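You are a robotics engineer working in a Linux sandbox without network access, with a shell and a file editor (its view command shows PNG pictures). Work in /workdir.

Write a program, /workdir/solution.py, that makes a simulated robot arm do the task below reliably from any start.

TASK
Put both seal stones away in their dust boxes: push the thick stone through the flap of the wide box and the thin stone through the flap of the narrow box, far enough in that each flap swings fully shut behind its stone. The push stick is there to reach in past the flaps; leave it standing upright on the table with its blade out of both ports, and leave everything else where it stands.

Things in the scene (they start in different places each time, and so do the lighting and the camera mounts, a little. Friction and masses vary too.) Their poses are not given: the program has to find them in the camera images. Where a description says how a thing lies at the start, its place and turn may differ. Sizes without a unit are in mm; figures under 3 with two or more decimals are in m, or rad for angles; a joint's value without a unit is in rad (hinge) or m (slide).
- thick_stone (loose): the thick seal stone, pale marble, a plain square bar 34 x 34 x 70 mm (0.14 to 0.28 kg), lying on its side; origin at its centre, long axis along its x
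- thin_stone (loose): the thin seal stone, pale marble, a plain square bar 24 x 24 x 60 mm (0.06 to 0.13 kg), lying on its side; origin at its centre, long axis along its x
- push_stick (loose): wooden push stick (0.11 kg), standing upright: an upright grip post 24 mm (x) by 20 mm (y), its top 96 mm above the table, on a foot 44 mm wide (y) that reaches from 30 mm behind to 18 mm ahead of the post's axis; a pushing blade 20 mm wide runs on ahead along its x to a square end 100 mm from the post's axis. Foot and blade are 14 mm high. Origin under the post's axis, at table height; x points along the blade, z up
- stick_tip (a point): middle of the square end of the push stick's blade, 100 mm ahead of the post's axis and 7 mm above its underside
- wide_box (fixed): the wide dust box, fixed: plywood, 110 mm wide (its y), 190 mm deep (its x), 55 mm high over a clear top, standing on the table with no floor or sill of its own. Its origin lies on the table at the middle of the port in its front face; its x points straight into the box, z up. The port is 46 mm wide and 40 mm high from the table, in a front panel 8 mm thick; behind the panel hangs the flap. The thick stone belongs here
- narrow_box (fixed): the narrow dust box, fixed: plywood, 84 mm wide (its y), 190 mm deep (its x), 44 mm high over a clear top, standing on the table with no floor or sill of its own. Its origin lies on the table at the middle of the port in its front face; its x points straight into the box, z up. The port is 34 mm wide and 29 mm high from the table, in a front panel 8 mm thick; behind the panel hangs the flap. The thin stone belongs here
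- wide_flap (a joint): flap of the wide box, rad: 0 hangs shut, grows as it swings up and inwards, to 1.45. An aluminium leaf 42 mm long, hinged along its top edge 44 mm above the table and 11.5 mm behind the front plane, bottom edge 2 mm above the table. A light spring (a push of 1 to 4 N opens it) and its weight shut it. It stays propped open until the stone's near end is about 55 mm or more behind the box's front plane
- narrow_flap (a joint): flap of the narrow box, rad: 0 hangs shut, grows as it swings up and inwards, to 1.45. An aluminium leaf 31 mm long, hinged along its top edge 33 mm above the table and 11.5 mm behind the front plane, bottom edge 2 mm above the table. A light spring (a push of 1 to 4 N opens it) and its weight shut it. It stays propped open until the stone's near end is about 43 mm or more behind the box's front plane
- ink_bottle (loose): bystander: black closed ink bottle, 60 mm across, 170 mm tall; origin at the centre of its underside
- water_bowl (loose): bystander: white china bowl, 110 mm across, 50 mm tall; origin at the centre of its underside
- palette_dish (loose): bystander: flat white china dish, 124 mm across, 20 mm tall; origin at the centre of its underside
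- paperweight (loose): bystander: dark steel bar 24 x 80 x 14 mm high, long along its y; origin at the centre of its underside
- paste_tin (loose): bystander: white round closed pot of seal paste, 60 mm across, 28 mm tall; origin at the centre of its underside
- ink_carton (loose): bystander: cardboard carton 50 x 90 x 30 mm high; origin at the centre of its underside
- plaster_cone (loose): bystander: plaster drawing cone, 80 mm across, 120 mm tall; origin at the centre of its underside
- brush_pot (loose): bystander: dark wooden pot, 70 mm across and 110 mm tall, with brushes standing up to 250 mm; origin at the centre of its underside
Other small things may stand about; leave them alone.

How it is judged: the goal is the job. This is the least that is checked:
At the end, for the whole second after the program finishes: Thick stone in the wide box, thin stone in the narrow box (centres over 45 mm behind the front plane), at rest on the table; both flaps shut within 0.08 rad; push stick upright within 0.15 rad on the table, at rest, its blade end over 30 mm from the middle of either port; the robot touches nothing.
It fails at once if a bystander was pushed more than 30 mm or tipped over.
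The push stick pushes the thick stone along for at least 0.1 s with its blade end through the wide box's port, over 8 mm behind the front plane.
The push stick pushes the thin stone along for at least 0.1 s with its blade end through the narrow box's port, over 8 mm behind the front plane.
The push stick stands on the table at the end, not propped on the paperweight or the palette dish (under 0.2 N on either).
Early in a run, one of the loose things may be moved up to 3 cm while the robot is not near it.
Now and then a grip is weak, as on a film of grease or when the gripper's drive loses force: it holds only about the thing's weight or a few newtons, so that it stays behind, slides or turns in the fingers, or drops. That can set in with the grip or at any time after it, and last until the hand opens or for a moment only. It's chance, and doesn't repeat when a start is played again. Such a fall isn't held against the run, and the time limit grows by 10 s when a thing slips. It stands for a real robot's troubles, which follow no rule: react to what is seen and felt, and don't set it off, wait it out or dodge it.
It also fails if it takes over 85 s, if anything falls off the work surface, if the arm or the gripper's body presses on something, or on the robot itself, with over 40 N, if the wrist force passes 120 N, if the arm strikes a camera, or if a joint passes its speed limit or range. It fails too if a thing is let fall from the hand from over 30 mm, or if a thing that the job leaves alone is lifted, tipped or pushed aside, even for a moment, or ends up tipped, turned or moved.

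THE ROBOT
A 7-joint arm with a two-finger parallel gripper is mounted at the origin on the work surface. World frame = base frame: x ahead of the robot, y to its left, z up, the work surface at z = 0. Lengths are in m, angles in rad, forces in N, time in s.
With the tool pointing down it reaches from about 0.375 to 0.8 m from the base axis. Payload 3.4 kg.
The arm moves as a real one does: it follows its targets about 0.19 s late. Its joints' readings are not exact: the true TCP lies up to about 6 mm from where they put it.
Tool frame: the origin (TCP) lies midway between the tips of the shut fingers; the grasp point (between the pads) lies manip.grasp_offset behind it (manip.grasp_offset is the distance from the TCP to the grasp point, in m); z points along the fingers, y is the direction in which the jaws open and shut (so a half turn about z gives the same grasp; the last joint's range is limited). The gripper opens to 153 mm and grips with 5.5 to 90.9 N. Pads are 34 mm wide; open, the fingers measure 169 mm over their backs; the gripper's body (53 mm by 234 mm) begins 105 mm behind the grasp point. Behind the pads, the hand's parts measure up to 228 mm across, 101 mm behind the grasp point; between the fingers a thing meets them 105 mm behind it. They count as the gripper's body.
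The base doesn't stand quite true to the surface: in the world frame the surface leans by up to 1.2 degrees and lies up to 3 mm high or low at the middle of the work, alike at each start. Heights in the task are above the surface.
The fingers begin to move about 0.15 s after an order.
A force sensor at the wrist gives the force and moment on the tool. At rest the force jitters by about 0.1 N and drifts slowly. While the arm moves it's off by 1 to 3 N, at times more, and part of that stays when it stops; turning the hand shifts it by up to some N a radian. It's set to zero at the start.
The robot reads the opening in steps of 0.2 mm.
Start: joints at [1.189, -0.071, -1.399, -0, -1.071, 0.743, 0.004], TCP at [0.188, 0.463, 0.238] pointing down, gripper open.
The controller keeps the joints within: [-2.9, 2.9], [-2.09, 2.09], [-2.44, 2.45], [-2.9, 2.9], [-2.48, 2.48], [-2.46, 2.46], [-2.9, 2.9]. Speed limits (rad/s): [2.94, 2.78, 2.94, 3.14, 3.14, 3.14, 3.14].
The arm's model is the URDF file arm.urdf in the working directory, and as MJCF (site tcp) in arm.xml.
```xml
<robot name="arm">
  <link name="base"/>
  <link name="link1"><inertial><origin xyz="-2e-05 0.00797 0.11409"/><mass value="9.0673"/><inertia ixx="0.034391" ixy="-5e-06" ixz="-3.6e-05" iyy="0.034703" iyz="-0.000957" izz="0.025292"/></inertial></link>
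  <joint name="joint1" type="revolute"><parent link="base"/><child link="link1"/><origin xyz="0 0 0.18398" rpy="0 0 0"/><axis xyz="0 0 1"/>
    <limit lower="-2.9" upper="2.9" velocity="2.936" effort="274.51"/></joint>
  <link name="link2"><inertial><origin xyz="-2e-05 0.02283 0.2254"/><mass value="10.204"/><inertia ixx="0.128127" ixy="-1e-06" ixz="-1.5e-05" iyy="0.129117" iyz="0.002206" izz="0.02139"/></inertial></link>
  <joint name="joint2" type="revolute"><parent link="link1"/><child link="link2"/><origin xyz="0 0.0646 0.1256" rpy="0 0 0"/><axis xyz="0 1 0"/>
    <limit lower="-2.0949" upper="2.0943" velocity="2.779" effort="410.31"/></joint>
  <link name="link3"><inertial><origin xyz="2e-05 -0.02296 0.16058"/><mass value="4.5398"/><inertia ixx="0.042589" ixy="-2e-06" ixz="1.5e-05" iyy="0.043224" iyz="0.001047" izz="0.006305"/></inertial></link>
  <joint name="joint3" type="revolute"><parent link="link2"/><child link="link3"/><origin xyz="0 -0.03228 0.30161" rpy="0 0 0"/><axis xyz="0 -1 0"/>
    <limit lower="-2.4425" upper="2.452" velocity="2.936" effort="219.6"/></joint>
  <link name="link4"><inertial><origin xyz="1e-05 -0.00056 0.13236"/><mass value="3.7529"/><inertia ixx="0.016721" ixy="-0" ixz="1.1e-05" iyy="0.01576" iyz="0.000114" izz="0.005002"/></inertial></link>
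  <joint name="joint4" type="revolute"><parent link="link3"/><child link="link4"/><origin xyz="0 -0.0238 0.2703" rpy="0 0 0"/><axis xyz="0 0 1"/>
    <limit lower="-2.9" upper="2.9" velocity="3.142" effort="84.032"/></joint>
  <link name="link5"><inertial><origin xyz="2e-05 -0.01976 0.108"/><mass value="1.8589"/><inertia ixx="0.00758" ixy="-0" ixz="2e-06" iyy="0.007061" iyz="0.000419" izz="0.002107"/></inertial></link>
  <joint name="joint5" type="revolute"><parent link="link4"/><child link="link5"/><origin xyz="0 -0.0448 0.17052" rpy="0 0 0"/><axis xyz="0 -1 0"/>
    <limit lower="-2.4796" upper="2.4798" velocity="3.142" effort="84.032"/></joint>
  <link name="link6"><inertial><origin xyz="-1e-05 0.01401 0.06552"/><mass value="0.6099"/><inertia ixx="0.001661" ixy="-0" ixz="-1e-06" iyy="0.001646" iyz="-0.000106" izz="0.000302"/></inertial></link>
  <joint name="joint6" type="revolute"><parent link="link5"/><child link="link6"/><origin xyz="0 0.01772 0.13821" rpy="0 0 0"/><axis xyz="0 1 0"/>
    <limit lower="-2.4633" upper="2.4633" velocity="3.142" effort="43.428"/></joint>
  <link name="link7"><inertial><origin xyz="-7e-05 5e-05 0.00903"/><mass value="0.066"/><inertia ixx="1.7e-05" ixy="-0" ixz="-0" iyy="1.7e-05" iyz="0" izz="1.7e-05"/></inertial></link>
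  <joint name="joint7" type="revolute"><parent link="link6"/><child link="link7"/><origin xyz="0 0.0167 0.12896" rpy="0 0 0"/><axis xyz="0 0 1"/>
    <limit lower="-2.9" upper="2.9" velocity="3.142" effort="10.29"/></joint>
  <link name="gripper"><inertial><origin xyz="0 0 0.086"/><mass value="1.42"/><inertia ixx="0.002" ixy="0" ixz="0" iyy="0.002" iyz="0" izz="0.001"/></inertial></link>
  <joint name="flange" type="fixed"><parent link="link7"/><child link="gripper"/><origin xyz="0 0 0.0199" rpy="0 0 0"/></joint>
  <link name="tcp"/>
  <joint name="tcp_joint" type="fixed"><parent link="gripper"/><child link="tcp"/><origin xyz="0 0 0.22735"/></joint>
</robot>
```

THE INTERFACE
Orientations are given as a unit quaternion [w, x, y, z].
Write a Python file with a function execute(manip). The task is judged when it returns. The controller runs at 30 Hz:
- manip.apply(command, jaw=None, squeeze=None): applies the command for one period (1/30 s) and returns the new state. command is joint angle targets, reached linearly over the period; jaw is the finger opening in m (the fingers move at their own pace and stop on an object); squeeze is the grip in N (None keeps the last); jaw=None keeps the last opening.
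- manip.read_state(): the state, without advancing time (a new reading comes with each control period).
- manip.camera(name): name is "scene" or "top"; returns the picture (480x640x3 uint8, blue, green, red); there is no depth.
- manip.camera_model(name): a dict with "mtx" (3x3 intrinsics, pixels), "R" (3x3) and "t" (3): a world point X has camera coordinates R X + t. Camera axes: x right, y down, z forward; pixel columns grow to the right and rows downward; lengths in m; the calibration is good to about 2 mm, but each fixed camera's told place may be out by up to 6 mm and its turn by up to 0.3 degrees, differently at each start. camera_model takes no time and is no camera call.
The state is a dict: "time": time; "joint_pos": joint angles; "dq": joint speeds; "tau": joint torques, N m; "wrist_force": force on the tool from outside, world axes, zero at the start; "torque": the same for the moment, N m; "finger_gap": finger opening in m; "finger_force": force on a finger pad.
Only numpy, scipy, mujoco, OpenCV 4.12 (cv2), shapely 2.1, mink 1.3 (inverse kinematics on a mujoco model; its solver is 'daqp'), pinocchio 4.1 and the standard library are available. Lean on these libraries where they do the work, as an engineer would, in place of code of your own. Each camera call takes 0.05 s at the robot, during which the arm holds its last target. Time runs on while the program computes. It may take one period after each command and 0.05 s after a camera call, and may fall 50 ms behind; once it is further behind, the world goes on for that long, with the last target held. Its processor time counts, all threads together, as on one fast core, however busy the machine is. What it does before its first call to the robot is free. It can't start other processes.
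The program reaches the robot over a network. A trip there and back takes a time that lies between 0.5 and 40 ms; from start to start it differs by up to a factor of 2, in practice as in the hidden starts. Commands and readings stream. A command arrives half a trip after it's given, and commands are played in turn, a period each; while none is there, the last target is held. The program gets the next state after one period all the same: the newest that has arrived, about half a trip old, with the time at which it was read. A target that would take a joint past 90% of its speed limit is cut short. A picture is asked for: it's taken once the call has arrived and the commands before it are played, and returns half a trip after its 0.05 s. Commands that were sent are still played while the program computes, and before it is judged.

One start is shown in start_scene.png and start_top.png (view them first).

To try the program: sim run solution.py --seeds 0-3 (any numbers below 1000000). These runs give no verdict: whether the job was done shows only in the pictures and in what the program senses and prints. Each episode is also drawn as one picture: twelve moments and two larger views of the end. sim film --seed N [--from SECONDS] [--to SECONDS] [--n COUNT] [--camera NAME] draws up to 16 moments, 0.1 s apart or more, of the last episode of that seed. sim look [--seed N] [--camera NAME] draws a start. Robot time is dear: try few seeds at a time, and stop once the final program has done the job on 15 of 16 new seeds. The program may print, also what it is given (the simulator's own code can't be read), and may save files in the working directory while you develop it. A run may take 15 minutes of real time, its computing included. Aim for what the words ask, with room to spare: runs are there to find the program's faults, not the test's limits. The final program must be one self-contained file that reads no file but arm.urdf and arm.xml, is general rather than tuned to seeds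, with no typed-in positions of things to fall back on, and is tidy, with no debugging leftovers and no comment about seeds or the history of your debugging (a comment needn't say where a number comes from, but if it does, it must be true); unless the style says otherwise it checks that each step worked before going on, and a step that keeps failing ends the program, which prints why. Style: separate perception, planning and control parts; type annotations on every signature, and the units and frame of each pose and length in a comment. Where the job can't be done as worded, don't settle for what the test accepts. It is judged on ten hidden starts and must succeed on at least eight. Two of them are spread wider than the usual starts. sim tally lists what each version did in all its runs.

View /workdir/start_scene.png

View /workdir/start_top.png

```bash
cd /workdir; ls -la; cat arm.xml; sim --help; nproc; python -V
```

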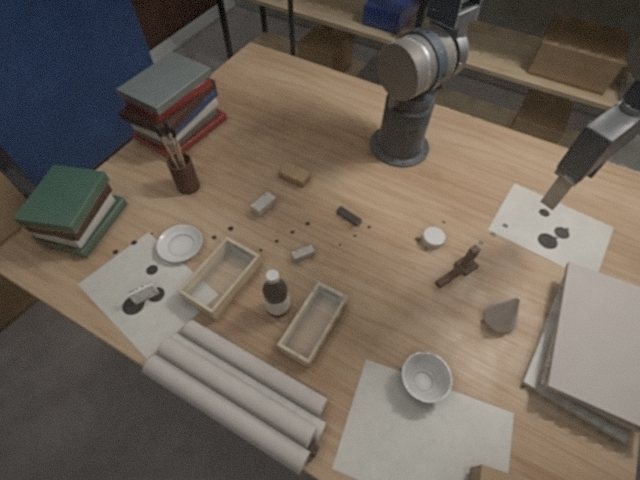

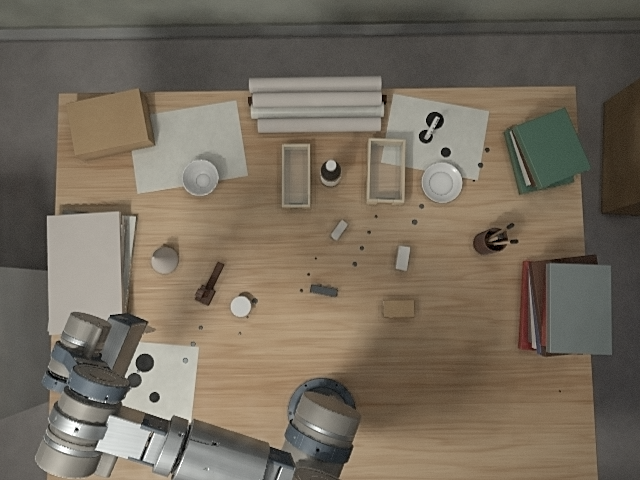

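```text
total 864
drwxr-xr-x  3 agent agent   4096 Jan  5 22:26 .
drwxr-xr-x 23 root  root    4096 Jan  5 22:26 ..
-rw-r--r--  1 agent agent   3488 Jan  1  1970 arm.urdf
-rw-r--r--  1 agent agent   2423 Jan  1  1970 arm.xml
drwxr-xr-x  2 agent agent   4096 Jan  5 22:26 pics
-rw-r--r--  1 agent agent 442476 Jan  1  1970 start_scene.png
-rw-r--r--  1 agent agent 413949 Jan  1  1970 start_top.png
<mujoco model="arm">
  <compiler angle="radian" eulerseq="XYZ"/>
  <worldbody>
    <body name="link1" pos="0 0 0.18398" euler="0 0 0">
      <joint name="joint1" axis="0 0 1" range="-2.9 2.9" armature="11.5"/>
      <inertial pos="-2e-05 0.00797 0.11409" mass="9.0673" fullinertia="0.034391 0.034703 0.025292 -5e-06 -3.6e-05 -0.000957"/>
      <body name="link2" pos="0 0.0646 0.1256" euler="0 0 0">
        <joint name="joint2" axis="0 1 0" range="-2.0949 2.0943" armature="19.7"/>
        <inertial pos="-2e-05 0.02283 0.2254" mass="10.204" fullinertia="0.128127 0.129117 0.02139 -1e-06 -1.5e-05 0.002206"/>
        <body name="link3" pos="0 -0.03228 0.30161" euler="0 0 0">
          <joint name="joint3" axis="0 -1 0" range="-2.4425 2.452" armature="10.8"/>
          <inertial pos="2e-05 -0.02296 0.16058" mass="4.5398" fullinertia="0.042589 0.043224 0.006305 -2e-06 1.5e-05 0.001047"/>
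          <body name="link4" pos="0 -0.0238 0.2703" euler="0 0 0">
            <joint name="joint4" axis="0 0 1" range="-2.9 2.9" armature="1.33"/>
            <inertial pos="1e-05 -0.00056 0.13236" mass="3.7529" fullinertia="0.016721 0.01576 0.005002 -0 1.1e-05 0.000114"/>
            <body name="link5" pos="0 -0.0448 0.17052" euler="0 0 0">
              <joint name="joint5" axis="0 -1 0" range="-2.4796 2.4798" armature="0.683"/>
              <inertial pos="2e-05 -0.01976 0.108" mass="1.8589" fullinertia="0.00758 0.007061 0.002107 -0 2e-06 0.000419"/>
              <body name="link6" pos="0 0.01772 0.13821" euler="0 0 0">
                <joint name="joint6" axis="0 1 0" range="-2.4633 2.4633" armature="0.244"/>
                <inertial pos="-1e-05 0.01401 0.06552" mass="0.6099" fullinertia="0.001661 0.001646 0.000302 -0 -1e-06 -0.000106"/>
                <body name="link7" pos="0 0.0167 0.12896" euler="0 0 0">
                  <joint name="joint7" axis="0 0 1" range="-2.9 2.9" armature="0.0309"/>
                  <inertial pos="-7e-05 5e-05 0.00903" mass="0.066" fullinertia="1.7e-05 1.7e-05 1.7e-05 -0 -0 0"/>
                  <body name="gripper" pos="0 0 0.0199" euler="0 0 0">
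                    <inertial pos="0 0 0.086" mass="1.42" diaginertia="0.002 0.002 0.001"/>
                    <site name="tcp" pos="0 0 0.22735"/>
                  </body>
                </body>
              </body>
            </body>
          </body>
        </body>
      </body>
    </body>
  </worldbody>
</mujoco>usage: sim [-h] {run,look,film,tally} ...

positional arguments:
  {run,look,film,tally}

options:
  -h, --help            show this help message and exit
4
Python 3.13.15
```

```bash
cd /workdir; for c in run look film tally; do sim $c --help; done; ls pics; sim look --seed 1; sim look --seed 2 --camera top; ls pics; pip list 2>/dev/null
```

```text
usage: sim run [-h] [--seeds SEEDS] [--film] program

positional arguments:
  program

options:
  -h, --help     show this help message and exit
  --seeds SEEDS
  --film
usage: sim look [-h] [--seed SEED] [--camera CAMERA]

options:
  -h, --help       show this help message and exit
  --seed SEED
  --camera CAMERA
usage: sim film [-h] [--seed SEED] [--from START] [--to STOP] [--n N]
                [--camera CAMERA]

options:
  -h, --help       show this help message and exit
  --seed SEED
  --from START
  --to STOP
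  --n N
  --camera CAMERA
usage: sim tally [-h] [program]

positional arguments:
  program

options:
  -h, --help  show this help message and exit
picture: /workdir/pics/look_1.png
picture: /workdir/pics/look_2.png
look_1.png
look_2.png
```

View /workdir/pics/look_1.png

View /workdir/pics/look_2.png

```bash
cd /workdir; ls -la . pics; sim tally
```

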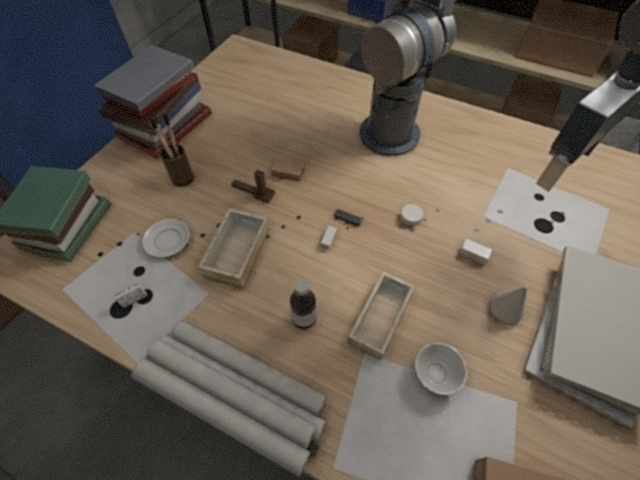

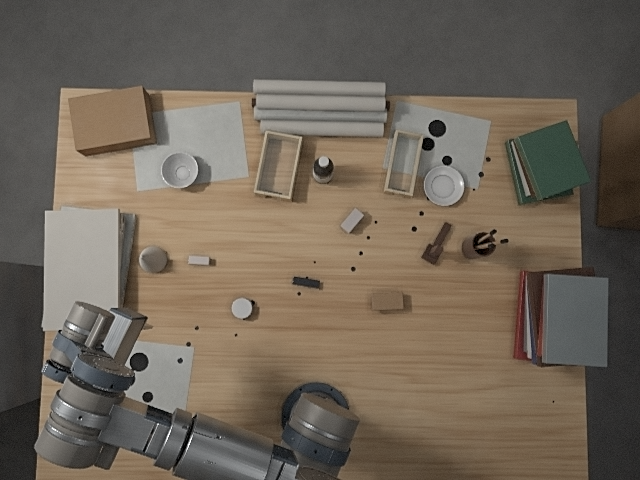

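```text
.:
total 864
drwxr-xr-x  3 agent agent   4096 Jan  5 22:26 .
drwxr-xr-x 23 root  root    4096 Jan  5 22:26 ..
-rw-r--r--  1 agent agent   3488 Jan  1  1970 arm.urdf
-rw-r--r--  1 agent agent   2423 Jan  1  1970 arm.xml
drwxr-xr-x  2 agent agent   4096 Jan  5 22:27 pics
-rw-r--r--  1 agent agent 442476 Jan  1  1970 start_scene.png
-rw-r--r--  1 agent agent 413949 Jan  1  1970 start_top.png

pics:
total 864
drwxr-xr-x 2 agent agent   4096 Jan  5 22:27 .
drwxr-xr-x 3 agent agent   4096 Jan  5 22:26 ..
-rw-r--r-- 1 agent agent 451017 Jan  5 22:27 look_1.png
-rw-r--r-- 1 agent agent 418194 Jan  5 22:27 look_2.png
no runs yet
```

```bash
cd /workdir; mkdir -p data dev; cat > dev/capture.py <<'E'
import numpy as np, pickle, os, time
def execute(manip):
    d={'cam':{n:manip.camera_model(n) for n in('top','scene')},'state':manip.read_state()}
    d['img']={n:[manip.camera(n) for _ in range(6)] for n in('top','scene')}
    d['state2']=manip.read_state()
    print(manip.grasp_offset,d['state'],d['state2']['time'],d['cam'])
    pickle.dump(d,open('/workdir/data/cap_%d.pkl'%(time.time()*1000),'wb'))
E
time sim run dev/capture.py --seeds 0-1; ls data pics
for s in $(seq 3 14); do sim look --seed $s --camera top >/dev/null; done; ls pics
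```

```text
seed 0: ran (2.34 s)
  peaks (forces smoothed over 0.04 s; joint_speed as a share of its limit): {'wrist_N': 0.04, 'joint_speed': 0.0}
  printed:
    0.0115 {'time': 0.0, 'joint_pos': array([ 1.18868344e+00, -7.04814638e-02, -1.39950990e+00,  7.51802667e-05,
           -1.07123742e+00,  7.42760294e-01,  3.71533000e-03]), 'dq': array([-7.02010446e-04, -2.65244132e-04, -2.30827397e-05, -3.12495853e-04,
            1.01790940e-04,  1.85442216e-03,  3.20569704e-04]), 'tau': array([ 6.39334024e-01, -3.75964938e+01,  4.12514481e+01, -1.30894078e+00,
            3.21739754e+00,  4.11510295e-02,  4.06415123e-03]), 'wrist_force': array([0., 0., 0.]), 'torque': array([-0.00138404, -0.00089525, -0.00208182]), 'finger_force': 0.0, 'finger_gap': 0.15295} 1.025 {'top': {'mtx': array([[554.51396482,   0.        , 325.37560677],
           [  0.        , 554.51396482, 243.19477267],
           [  0.        ,   0.        ,   1.        ]]), 'R': array([[-7.35541843e-03, -9.99972927e-01,  2.08014055e-04],
           [-9.93463269e-01,  7.28383835e-03, -1.13919614e-01],
           [ 1.13915015e-01, -1.04458075e-03, -9.93489949e-01]]), 't': array([-0.01763691,  0.50840537,  1.5890611 ])}, 'scene': {'mtx': array([[401.07304708,   0.        , 322.86454683],
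           [  0.        , 401.07304708, 237.41979432],
           [  0.        ,   0.        ,   1.        ]]), 'R': array([[-4.91448262e-01,  8.70906519e-01, -6.63489906e-04],
           [ 7.35613444e-01,  4.14694981e-01, -5.35631340e-01],
           [-4.66209680e-01, -2.63723163e-01, -8.44451672e-01]]), 't': array([ 0.2459463 , -0.33004133,  1.34286827])}}
seed 1: ran (2.18 s)
  peaks (forces smoothed over 0.04 s; joint_speed as a share of its limit): {'wrist_N': 0.04, 'joint_speed': 0.0}
  printed:
    0.0115 {'time': 0.0, 'joint_pos': array([ 1.18869335e+00, -7.04723818e-02, -1.39952372e+00,  6.53159767e-05,
           -1.07123462e+00,  7.42786507e-01,  3.69574224e-03]), 'dq': array([-5.90226908e-04,  1.86460310e-05,  1.43535062e-03,  3.48810077e-04,
            1.97746682e-04,  1.27417833e-03,  5.39574030e-04]), 'tau': array([ 6.39921718e-01, -3.75921208e+01,  4.12535503e+01, -1.30373522e+00,
            3.22129295e+00,  4.28305670e-02,  3.99568185e-03]), 'wrist_force': array([0., 0., 0.]), 'torque': array([ 0.00205436, -0.00470029,  0.00139063]), 'finger_force': 0.0, 'finger_gap': 0.15295} 0.8667 {'top': {'mtx': array([[554.51396482,   0.        , 325.37560677],
           [  0.        , 554.51396482, 243.19477267],
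           [  0.        ,   0.        ,   1.        ]]), 'R': array([[-0.02001928, -0.99978696, -0.00502529],
           [-0.99251253,  0.02047887, -0.12041384],
           [ 0.1204911 ,  0.00257707, -0.99271106]]), 't': array([0.0053382 , 0.50353919, 1.60846427])}, 'scene': {'mtx': array([[401.07304708,   0.        , 322.86454683],
           [  0.        , 401.07304708, 237.41979432],
           [  0.        ,   0.        ,   1.        ]]), 'R': array([[-0.44799821,  0.8940334 , -0.00137498],
           [ 0.75287543,  0.37643394, -0.53988524],
           [-0.48215785, -0.24290281, -0.84173751]]), 't': array([ 0.21783921, -0.34770372,  1.31449103])}}
2 run
data:
cap_1799188194899.pkl
cap_1799188196150.pkl

pics:
look_1.png
look_2.png
look_1.png
look_10.png
look_11.png
look_12.png
look_13.png
look_14.png
look_2.png
look_3.png
look_4.png
look_5.png
look_6.png
look_7.png
look_8.png
look_9.png

real	0m8.474s
user	0m0.046s
sys	0m0.014s
```

```bash
cd /workdir; python -c "
import cv2,numpy as np
ims=[cv2.imread(f'pics/look_{s}.png')[70:370,90:560] for s in range(3,15)]
cv2.imwrite('pics/m.png',np.vstack([np.hstack(ims[i:i+3]) for i in range(0,12,3)]))
import pickle,glob
d=pickle.load(open(sorted(glob.glob('data/cap*'))[0],'rb'))
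for n,(a,b,c,e) in (('top',(120,330,180,460)),('scene',(150,380,160,500))):
  I=np.array(d['img'][n],float); print(I.std(0).mean(), I.mean((1,2,3)))
  cv2.imwrite(f'pics/z_{n}.png',cv2.resize(I.mean(0)[a:b,c:e]*1.3,None,fx=4.5,fy=4.5,interpolation=cv2.INTER_CUBIC))
  m=d['cam'][n];print(-m['R'].T@m['t'])
"
```

View /workdir/pics/m.png

View /workdir/pics/z_top.png

View /workdir/pics/z_scene.png

```text
1.5532742935088406 [120.47250109 120.46750434 120.47152995 120.46856879 120.47166992
 120.47115126]
[ 0.30607019 -0.00911998  1.65740019]
2.604850417940904 [96.12459635 96.13114692 96.12951931 96.12223307 96.12995768 96.13095378]
[0.99316133 0.25542552 0.91903582]
[ WARN:0@0.492] global loadsave.cpp:1063 imwrite_ Unsupported depth image for selected encoder is fallbacked to CV_8U.
```

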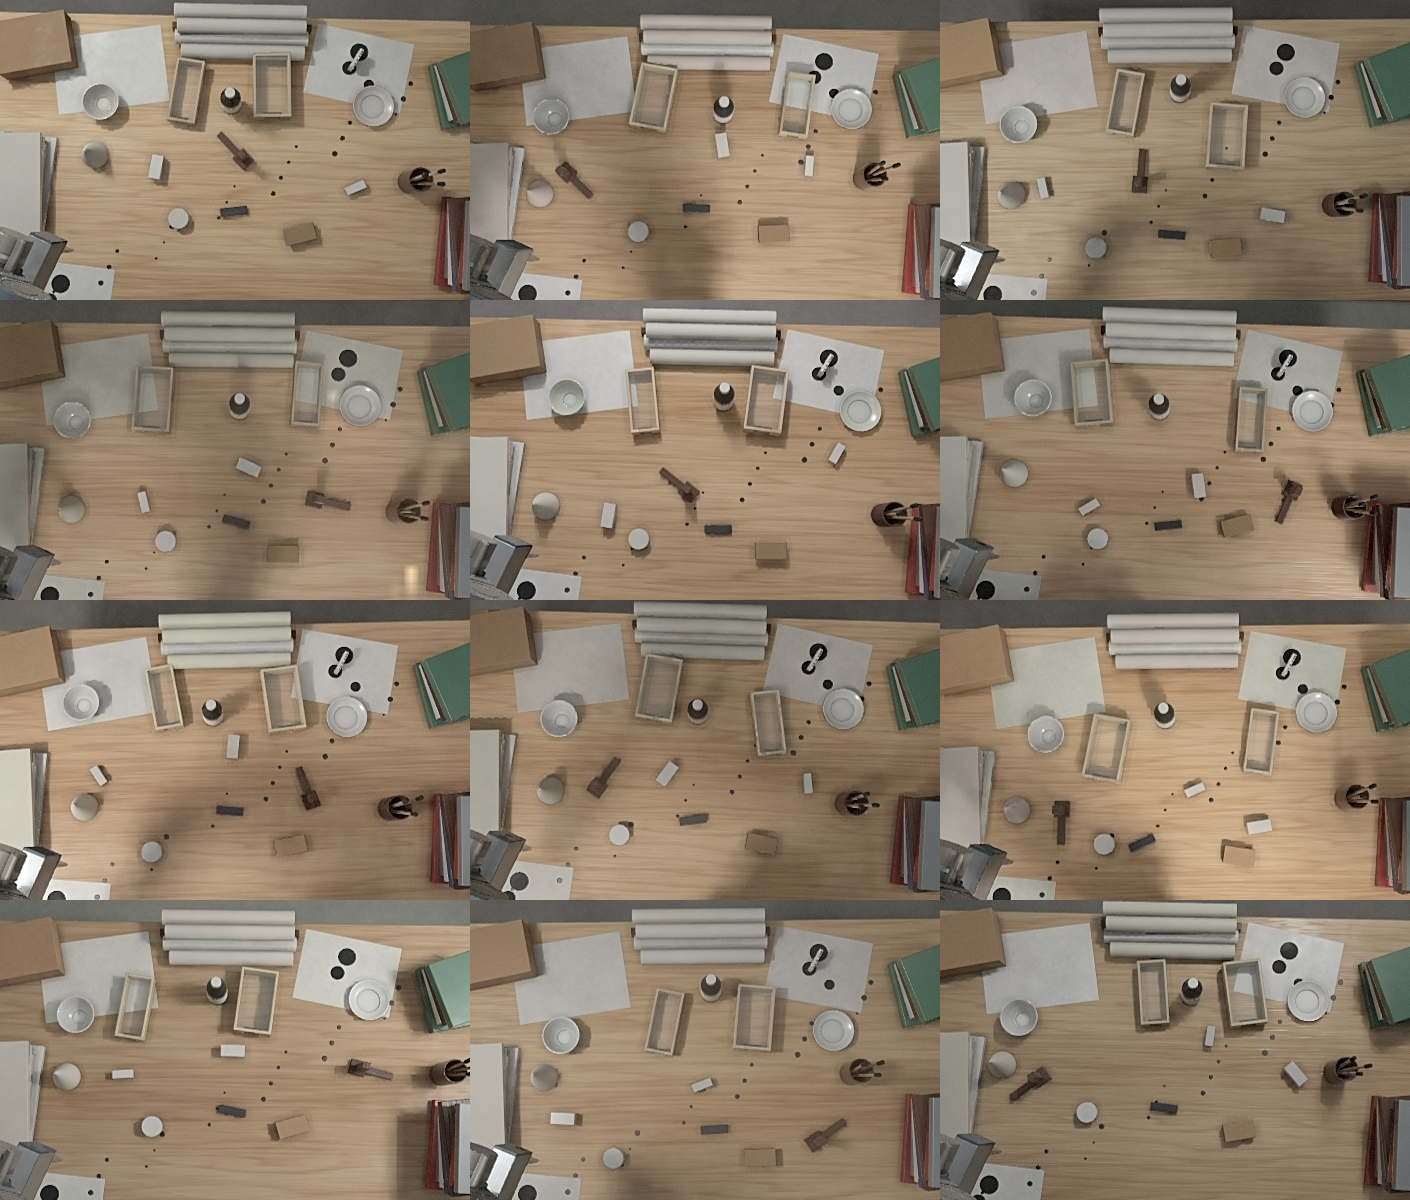

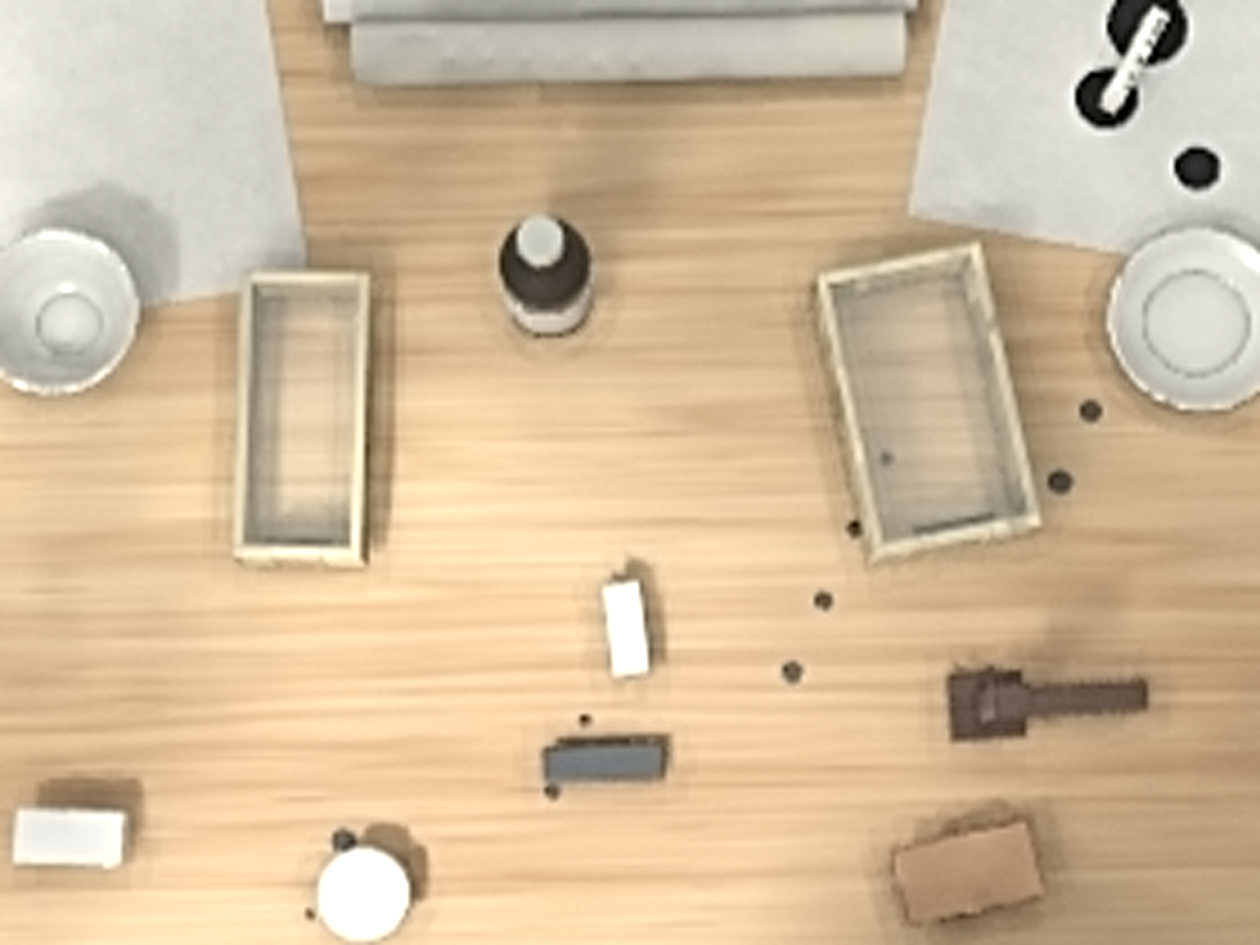

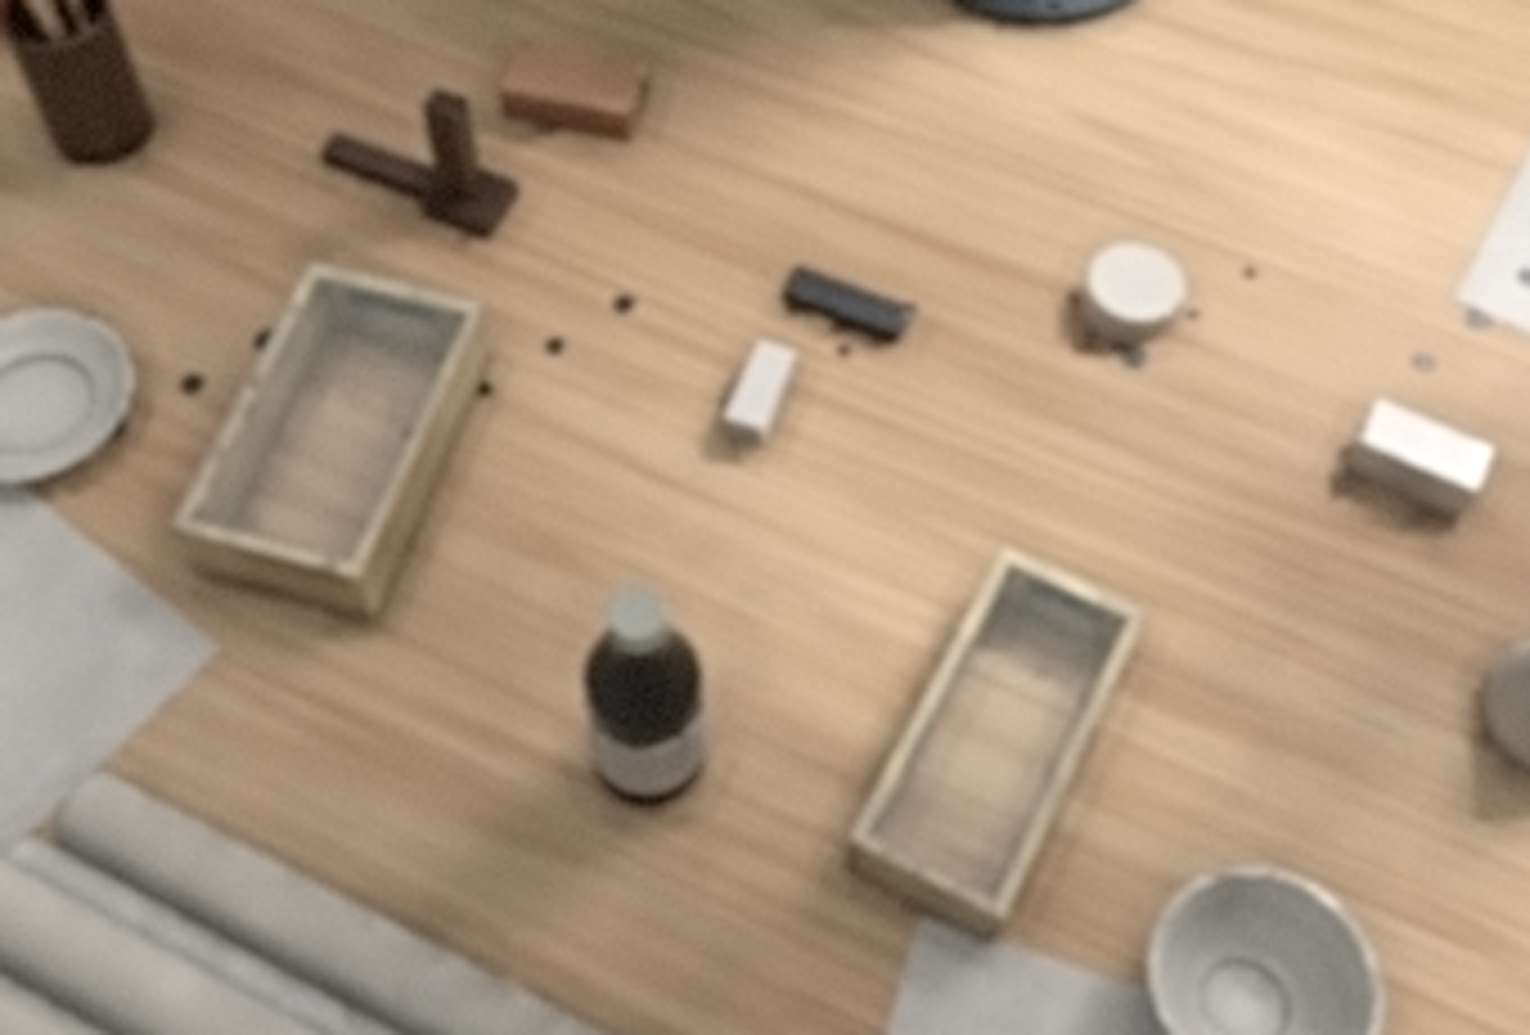

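```bash
cd /workdir; rm data/cap_*; cat > dev/capture.py <<'E'
import pickle
def execute(manip):
    d={'cam':{n:manip.camera_model(n) for n in('top','scene')},'state':manip.read_state()}
    d['img']={n:[manip.camera(n) for _ in range(2)] for n in('top','scene')}
    pickle.dump(d,open('/workdir/data/cap.pkl','wb'))
E
for s in $(seq 0 23); do sim run dev/capture.py --seeds $s >/dev/null; mv data/cap.pkl data/s$s.pkl; done
cat > dev/probe.py <<'E'
import numpy as np, pickle, mujoco, mink, time
m=mujoco.MjModel.from_xml_path('arm.xml'); cfg=mink.Configuration(m)
def execute(manip):
    s=manip.read_state(); cfg.update(s['joint_pos'])
    ft=mink.FrameTask('tcp','site',1.0,0.5); pt=mink.PostureTask(m,1e-3); pt.set_target(s['joint_pos'])
    T=cfg.get_transform_frame_to_world('tcp','site'); print(T.as_matrix())
    R=T.rotation().as_matrix(); cur=np.r_[T.translation(),np.arctan2(-R[1,0],-R[0,0])]
    log=[];shots=[]; c2=mink.Configuration(m)
    def step(p,jaw=None,sq=None):
        c,s_=np.cos(p[3]),np.sin(p[3]); R=np.array([[-c,-s_,0],[-s_,c,0],[0,0,-1]])
        ft.set_target(mink.SE3.from_rotation_and_translation(mink.SO3.from_matrix(R),p[:3]))
        for _ in range(3): cfg.integrate_inplace(mink.solve_ik(cfg,[ft,pt],1.,'daqp',1e-5),1.)
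        s=manip.apply(cfg.q.copy(),jaw,sq); c2.update(s['joint_pos'])
        log.append(np.r_[s['time'],p,c2.get_transform_frame_to_world('tcp','site').translation(),s['wrist_force'],s['torque'],s['finger_gap'],s['finger_force'],s['joint_pos']]); return s
    def go(p,T,jaw=None):
        nonlocal cur
        p=np.array(p,float);n=int(T*30)
        for i in range(1,n+1):
            u=i/n; s=step(cur+(p-cur)*u**3*(10-15*u+6*u*u),jaw,40)
        cur=p; return s
    def shot(): shots.append((manip.read_state(),{n:[manip.camera(n) for _ in range(3)] for n in('top','scene')}))
    def touch():
        s=go(cur,.5); f0=s['wrist_force'][2]
        while cur[2]>-.02:
            cur[2]-=.015/30; s=step(cur)
            if s['wrist_force'][2]-f0>4: break
        print('touch',log[-1][:11].round(4))
        p=cur.copy();p[2]=log[-1][7]+.002; go(p,.1); go(p,.5)
    shot()
    go([.5,.2,.25,0],1.6,.08); go([.5,.2,.02,0],1.3); touch(); shot()
    go(cur,1.2,0.0); shot(); go(cur,1.,.08)
    go([.5,.2,.12,0],.8); go([.5,.2,.12,1.57],1.2); go(cur,.5); shot()
    go([.5,-.17,.12,0],1.5);go([.5,-.17,.02,0],.8);touch();shot()
    go([.5,-.17,.12,0],.8)
    pickle.dump(dict(log=np.array(log),shots=shots,cam={n:manip.camera_model(n) for n in('top','scene')}),open('/workdir/data/probe.pkl','wb'))
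E
sim run dev/probe.py --seeds 1; python -c "import matplotlib"
python - <<'E'
import pickle,numpy as np,cv2
np.set_printoptions(suppress=True,precision=4,linewidth=200)
d=pickle.load(open('data/probe.pkl','rb'));L=d['log']
for r in L[:95:4]: print(r[:16])
for r in L[95:260:2]: print(r[[0,1,2,3,5,6,7,8,9,10,14,15]])
ims=[]
for s,im in d['shots'][1:]:
    ims.append(np.hstack([cv2.resize(np.mean(im['scene'],0)[20:300,170:520],None,fx=2,fy=2,interpolation=2),cv2.resize(np.mean(im['top'],0)[80:360,150:450],None,fx=2,fy=2,interpolation=2)]))
cv2.imwrite('pics/m.png',np.clip(np.vstack([np.hstack(ims[:2]),np.hstack(ims[2:])])*1.3,0,255).astype('u1'))
E
```

View /workdir/pics/m.png

```text
seed 1: stopped at 3.25 s: the force at the wrist passed 120 N (3.25 s)
  peaks (forces smoothed over 0.04 s; joint_speed as a share of its limit): {'wrist_N': 136.58, 'joint_speed': 0.33}
  printed:
    [[-3.76284289e-01 -9.26504054e-01 -6.10601033e-04  1.87958995e-01]
     [-9.26503073e-01  3.76284780e-01 -1.34944894e-03  4.62827355e-01]
     [ 1.48002979e-03  5.79472991e-05 -9.99998903e-01  2.37820328e-01]
     [ 0.00000000e+00  0.00000000e+00  0.00000000e+00  1.00000000e+00]]
seed 1 drawn, picture: /workdir/pics/film_27_1.png
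1 run
Traceback (most recent call last):
  File "<string>", line 1, in <module>
    import matplotlib
ModuleNotFoundError: No module named 'matplotlib'
Traceback (most recent call last):
  File "<stdin>", line 3, in <module>
FileNotFoundError: [Errno 2] No such file or directory: 'data/probe.pkl'
```

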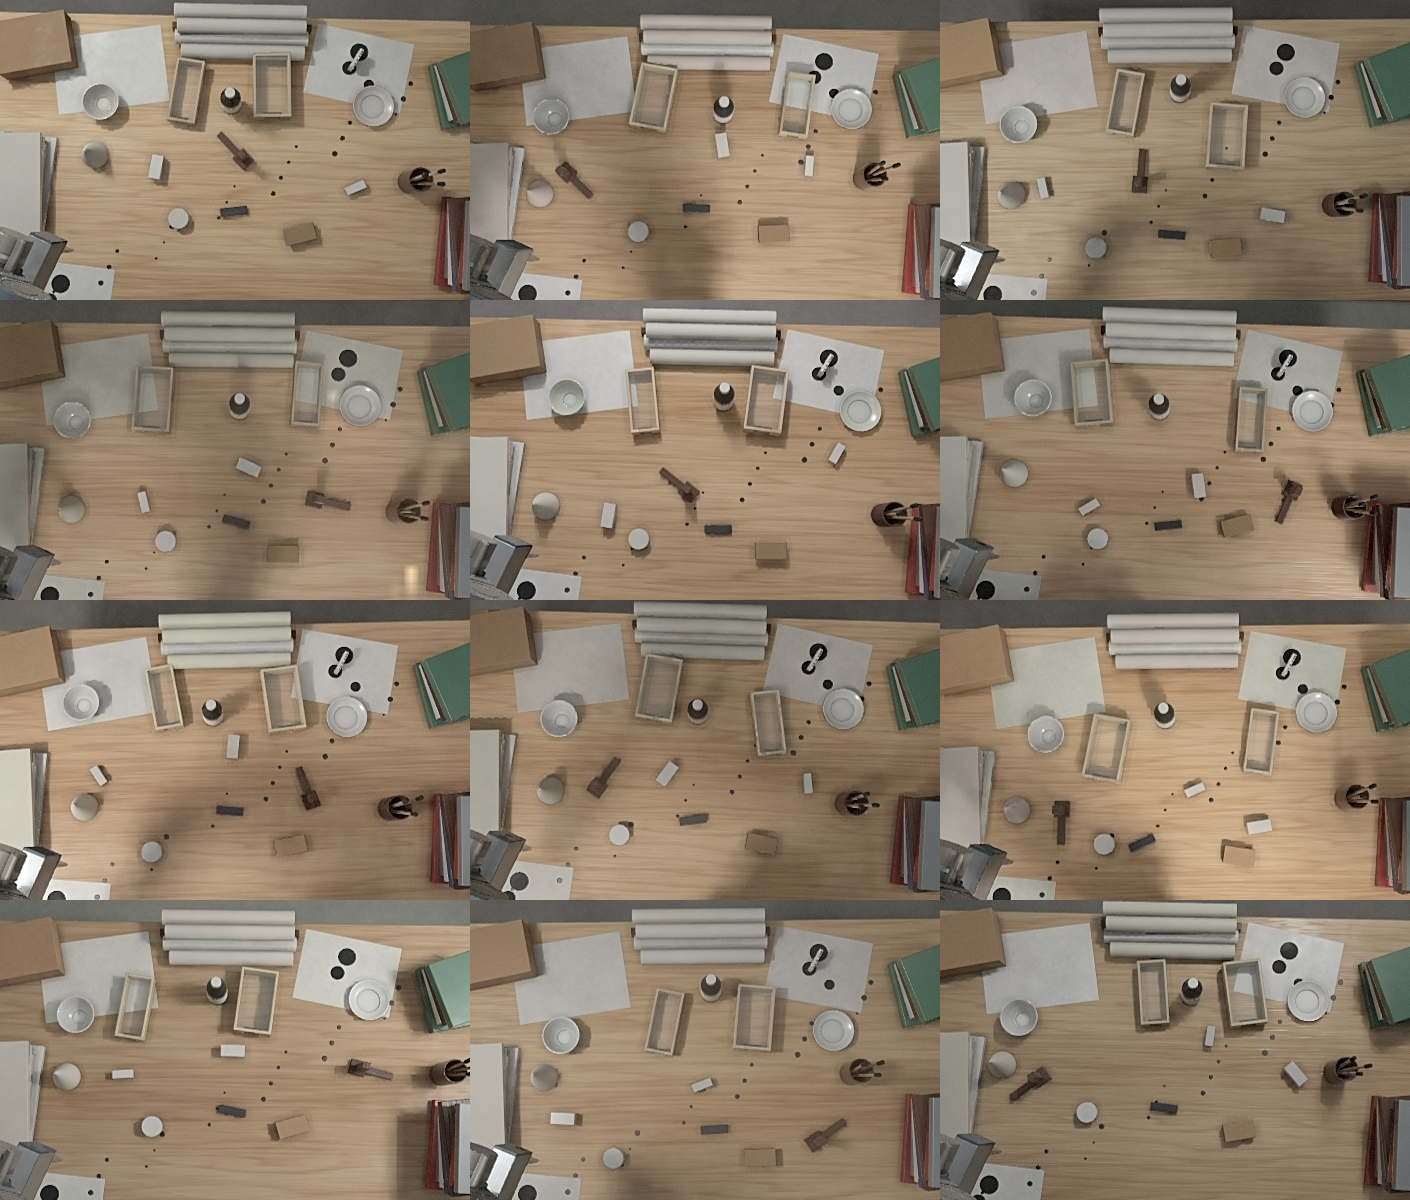

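View /workdir/pics/film_27_1.png

```bash
cd /workdir; cat > dev/ortho.py <<'E'
import pickle,numpy as np,cv2,sys
rows=[]
for s in map(int,sys.argv[1:]):
    d=pickle.load(open(f'data/s{s}.pkl','rb')); r=[]
    for n in('top','scene'):
        c=d['cam'][n]; X,Y=np.meshgrid(1.0-np.arange(450)*.002,.7-np.arange(700)*.002,indexing='ij')
        P=(np.stack([X,Y,0*X],-1)@c['R'].T+c['t'])@c['mtx'].T; uv=(P[...,:2]/P[...,2:]).astype('f4')
        im=cv2.remap(d['img'][n][0],uv,None,cv2.INTER_CUBIC); im[::50,::4]=255; im[::4,::50]=255; r.append(im)
    rows.append(np.hstack(r))
cv2.imwrite('pics/m.png',np.vstack(rows))
E
python dev/ortho.py 1 11 17
```

View /workdir/pics/m.png

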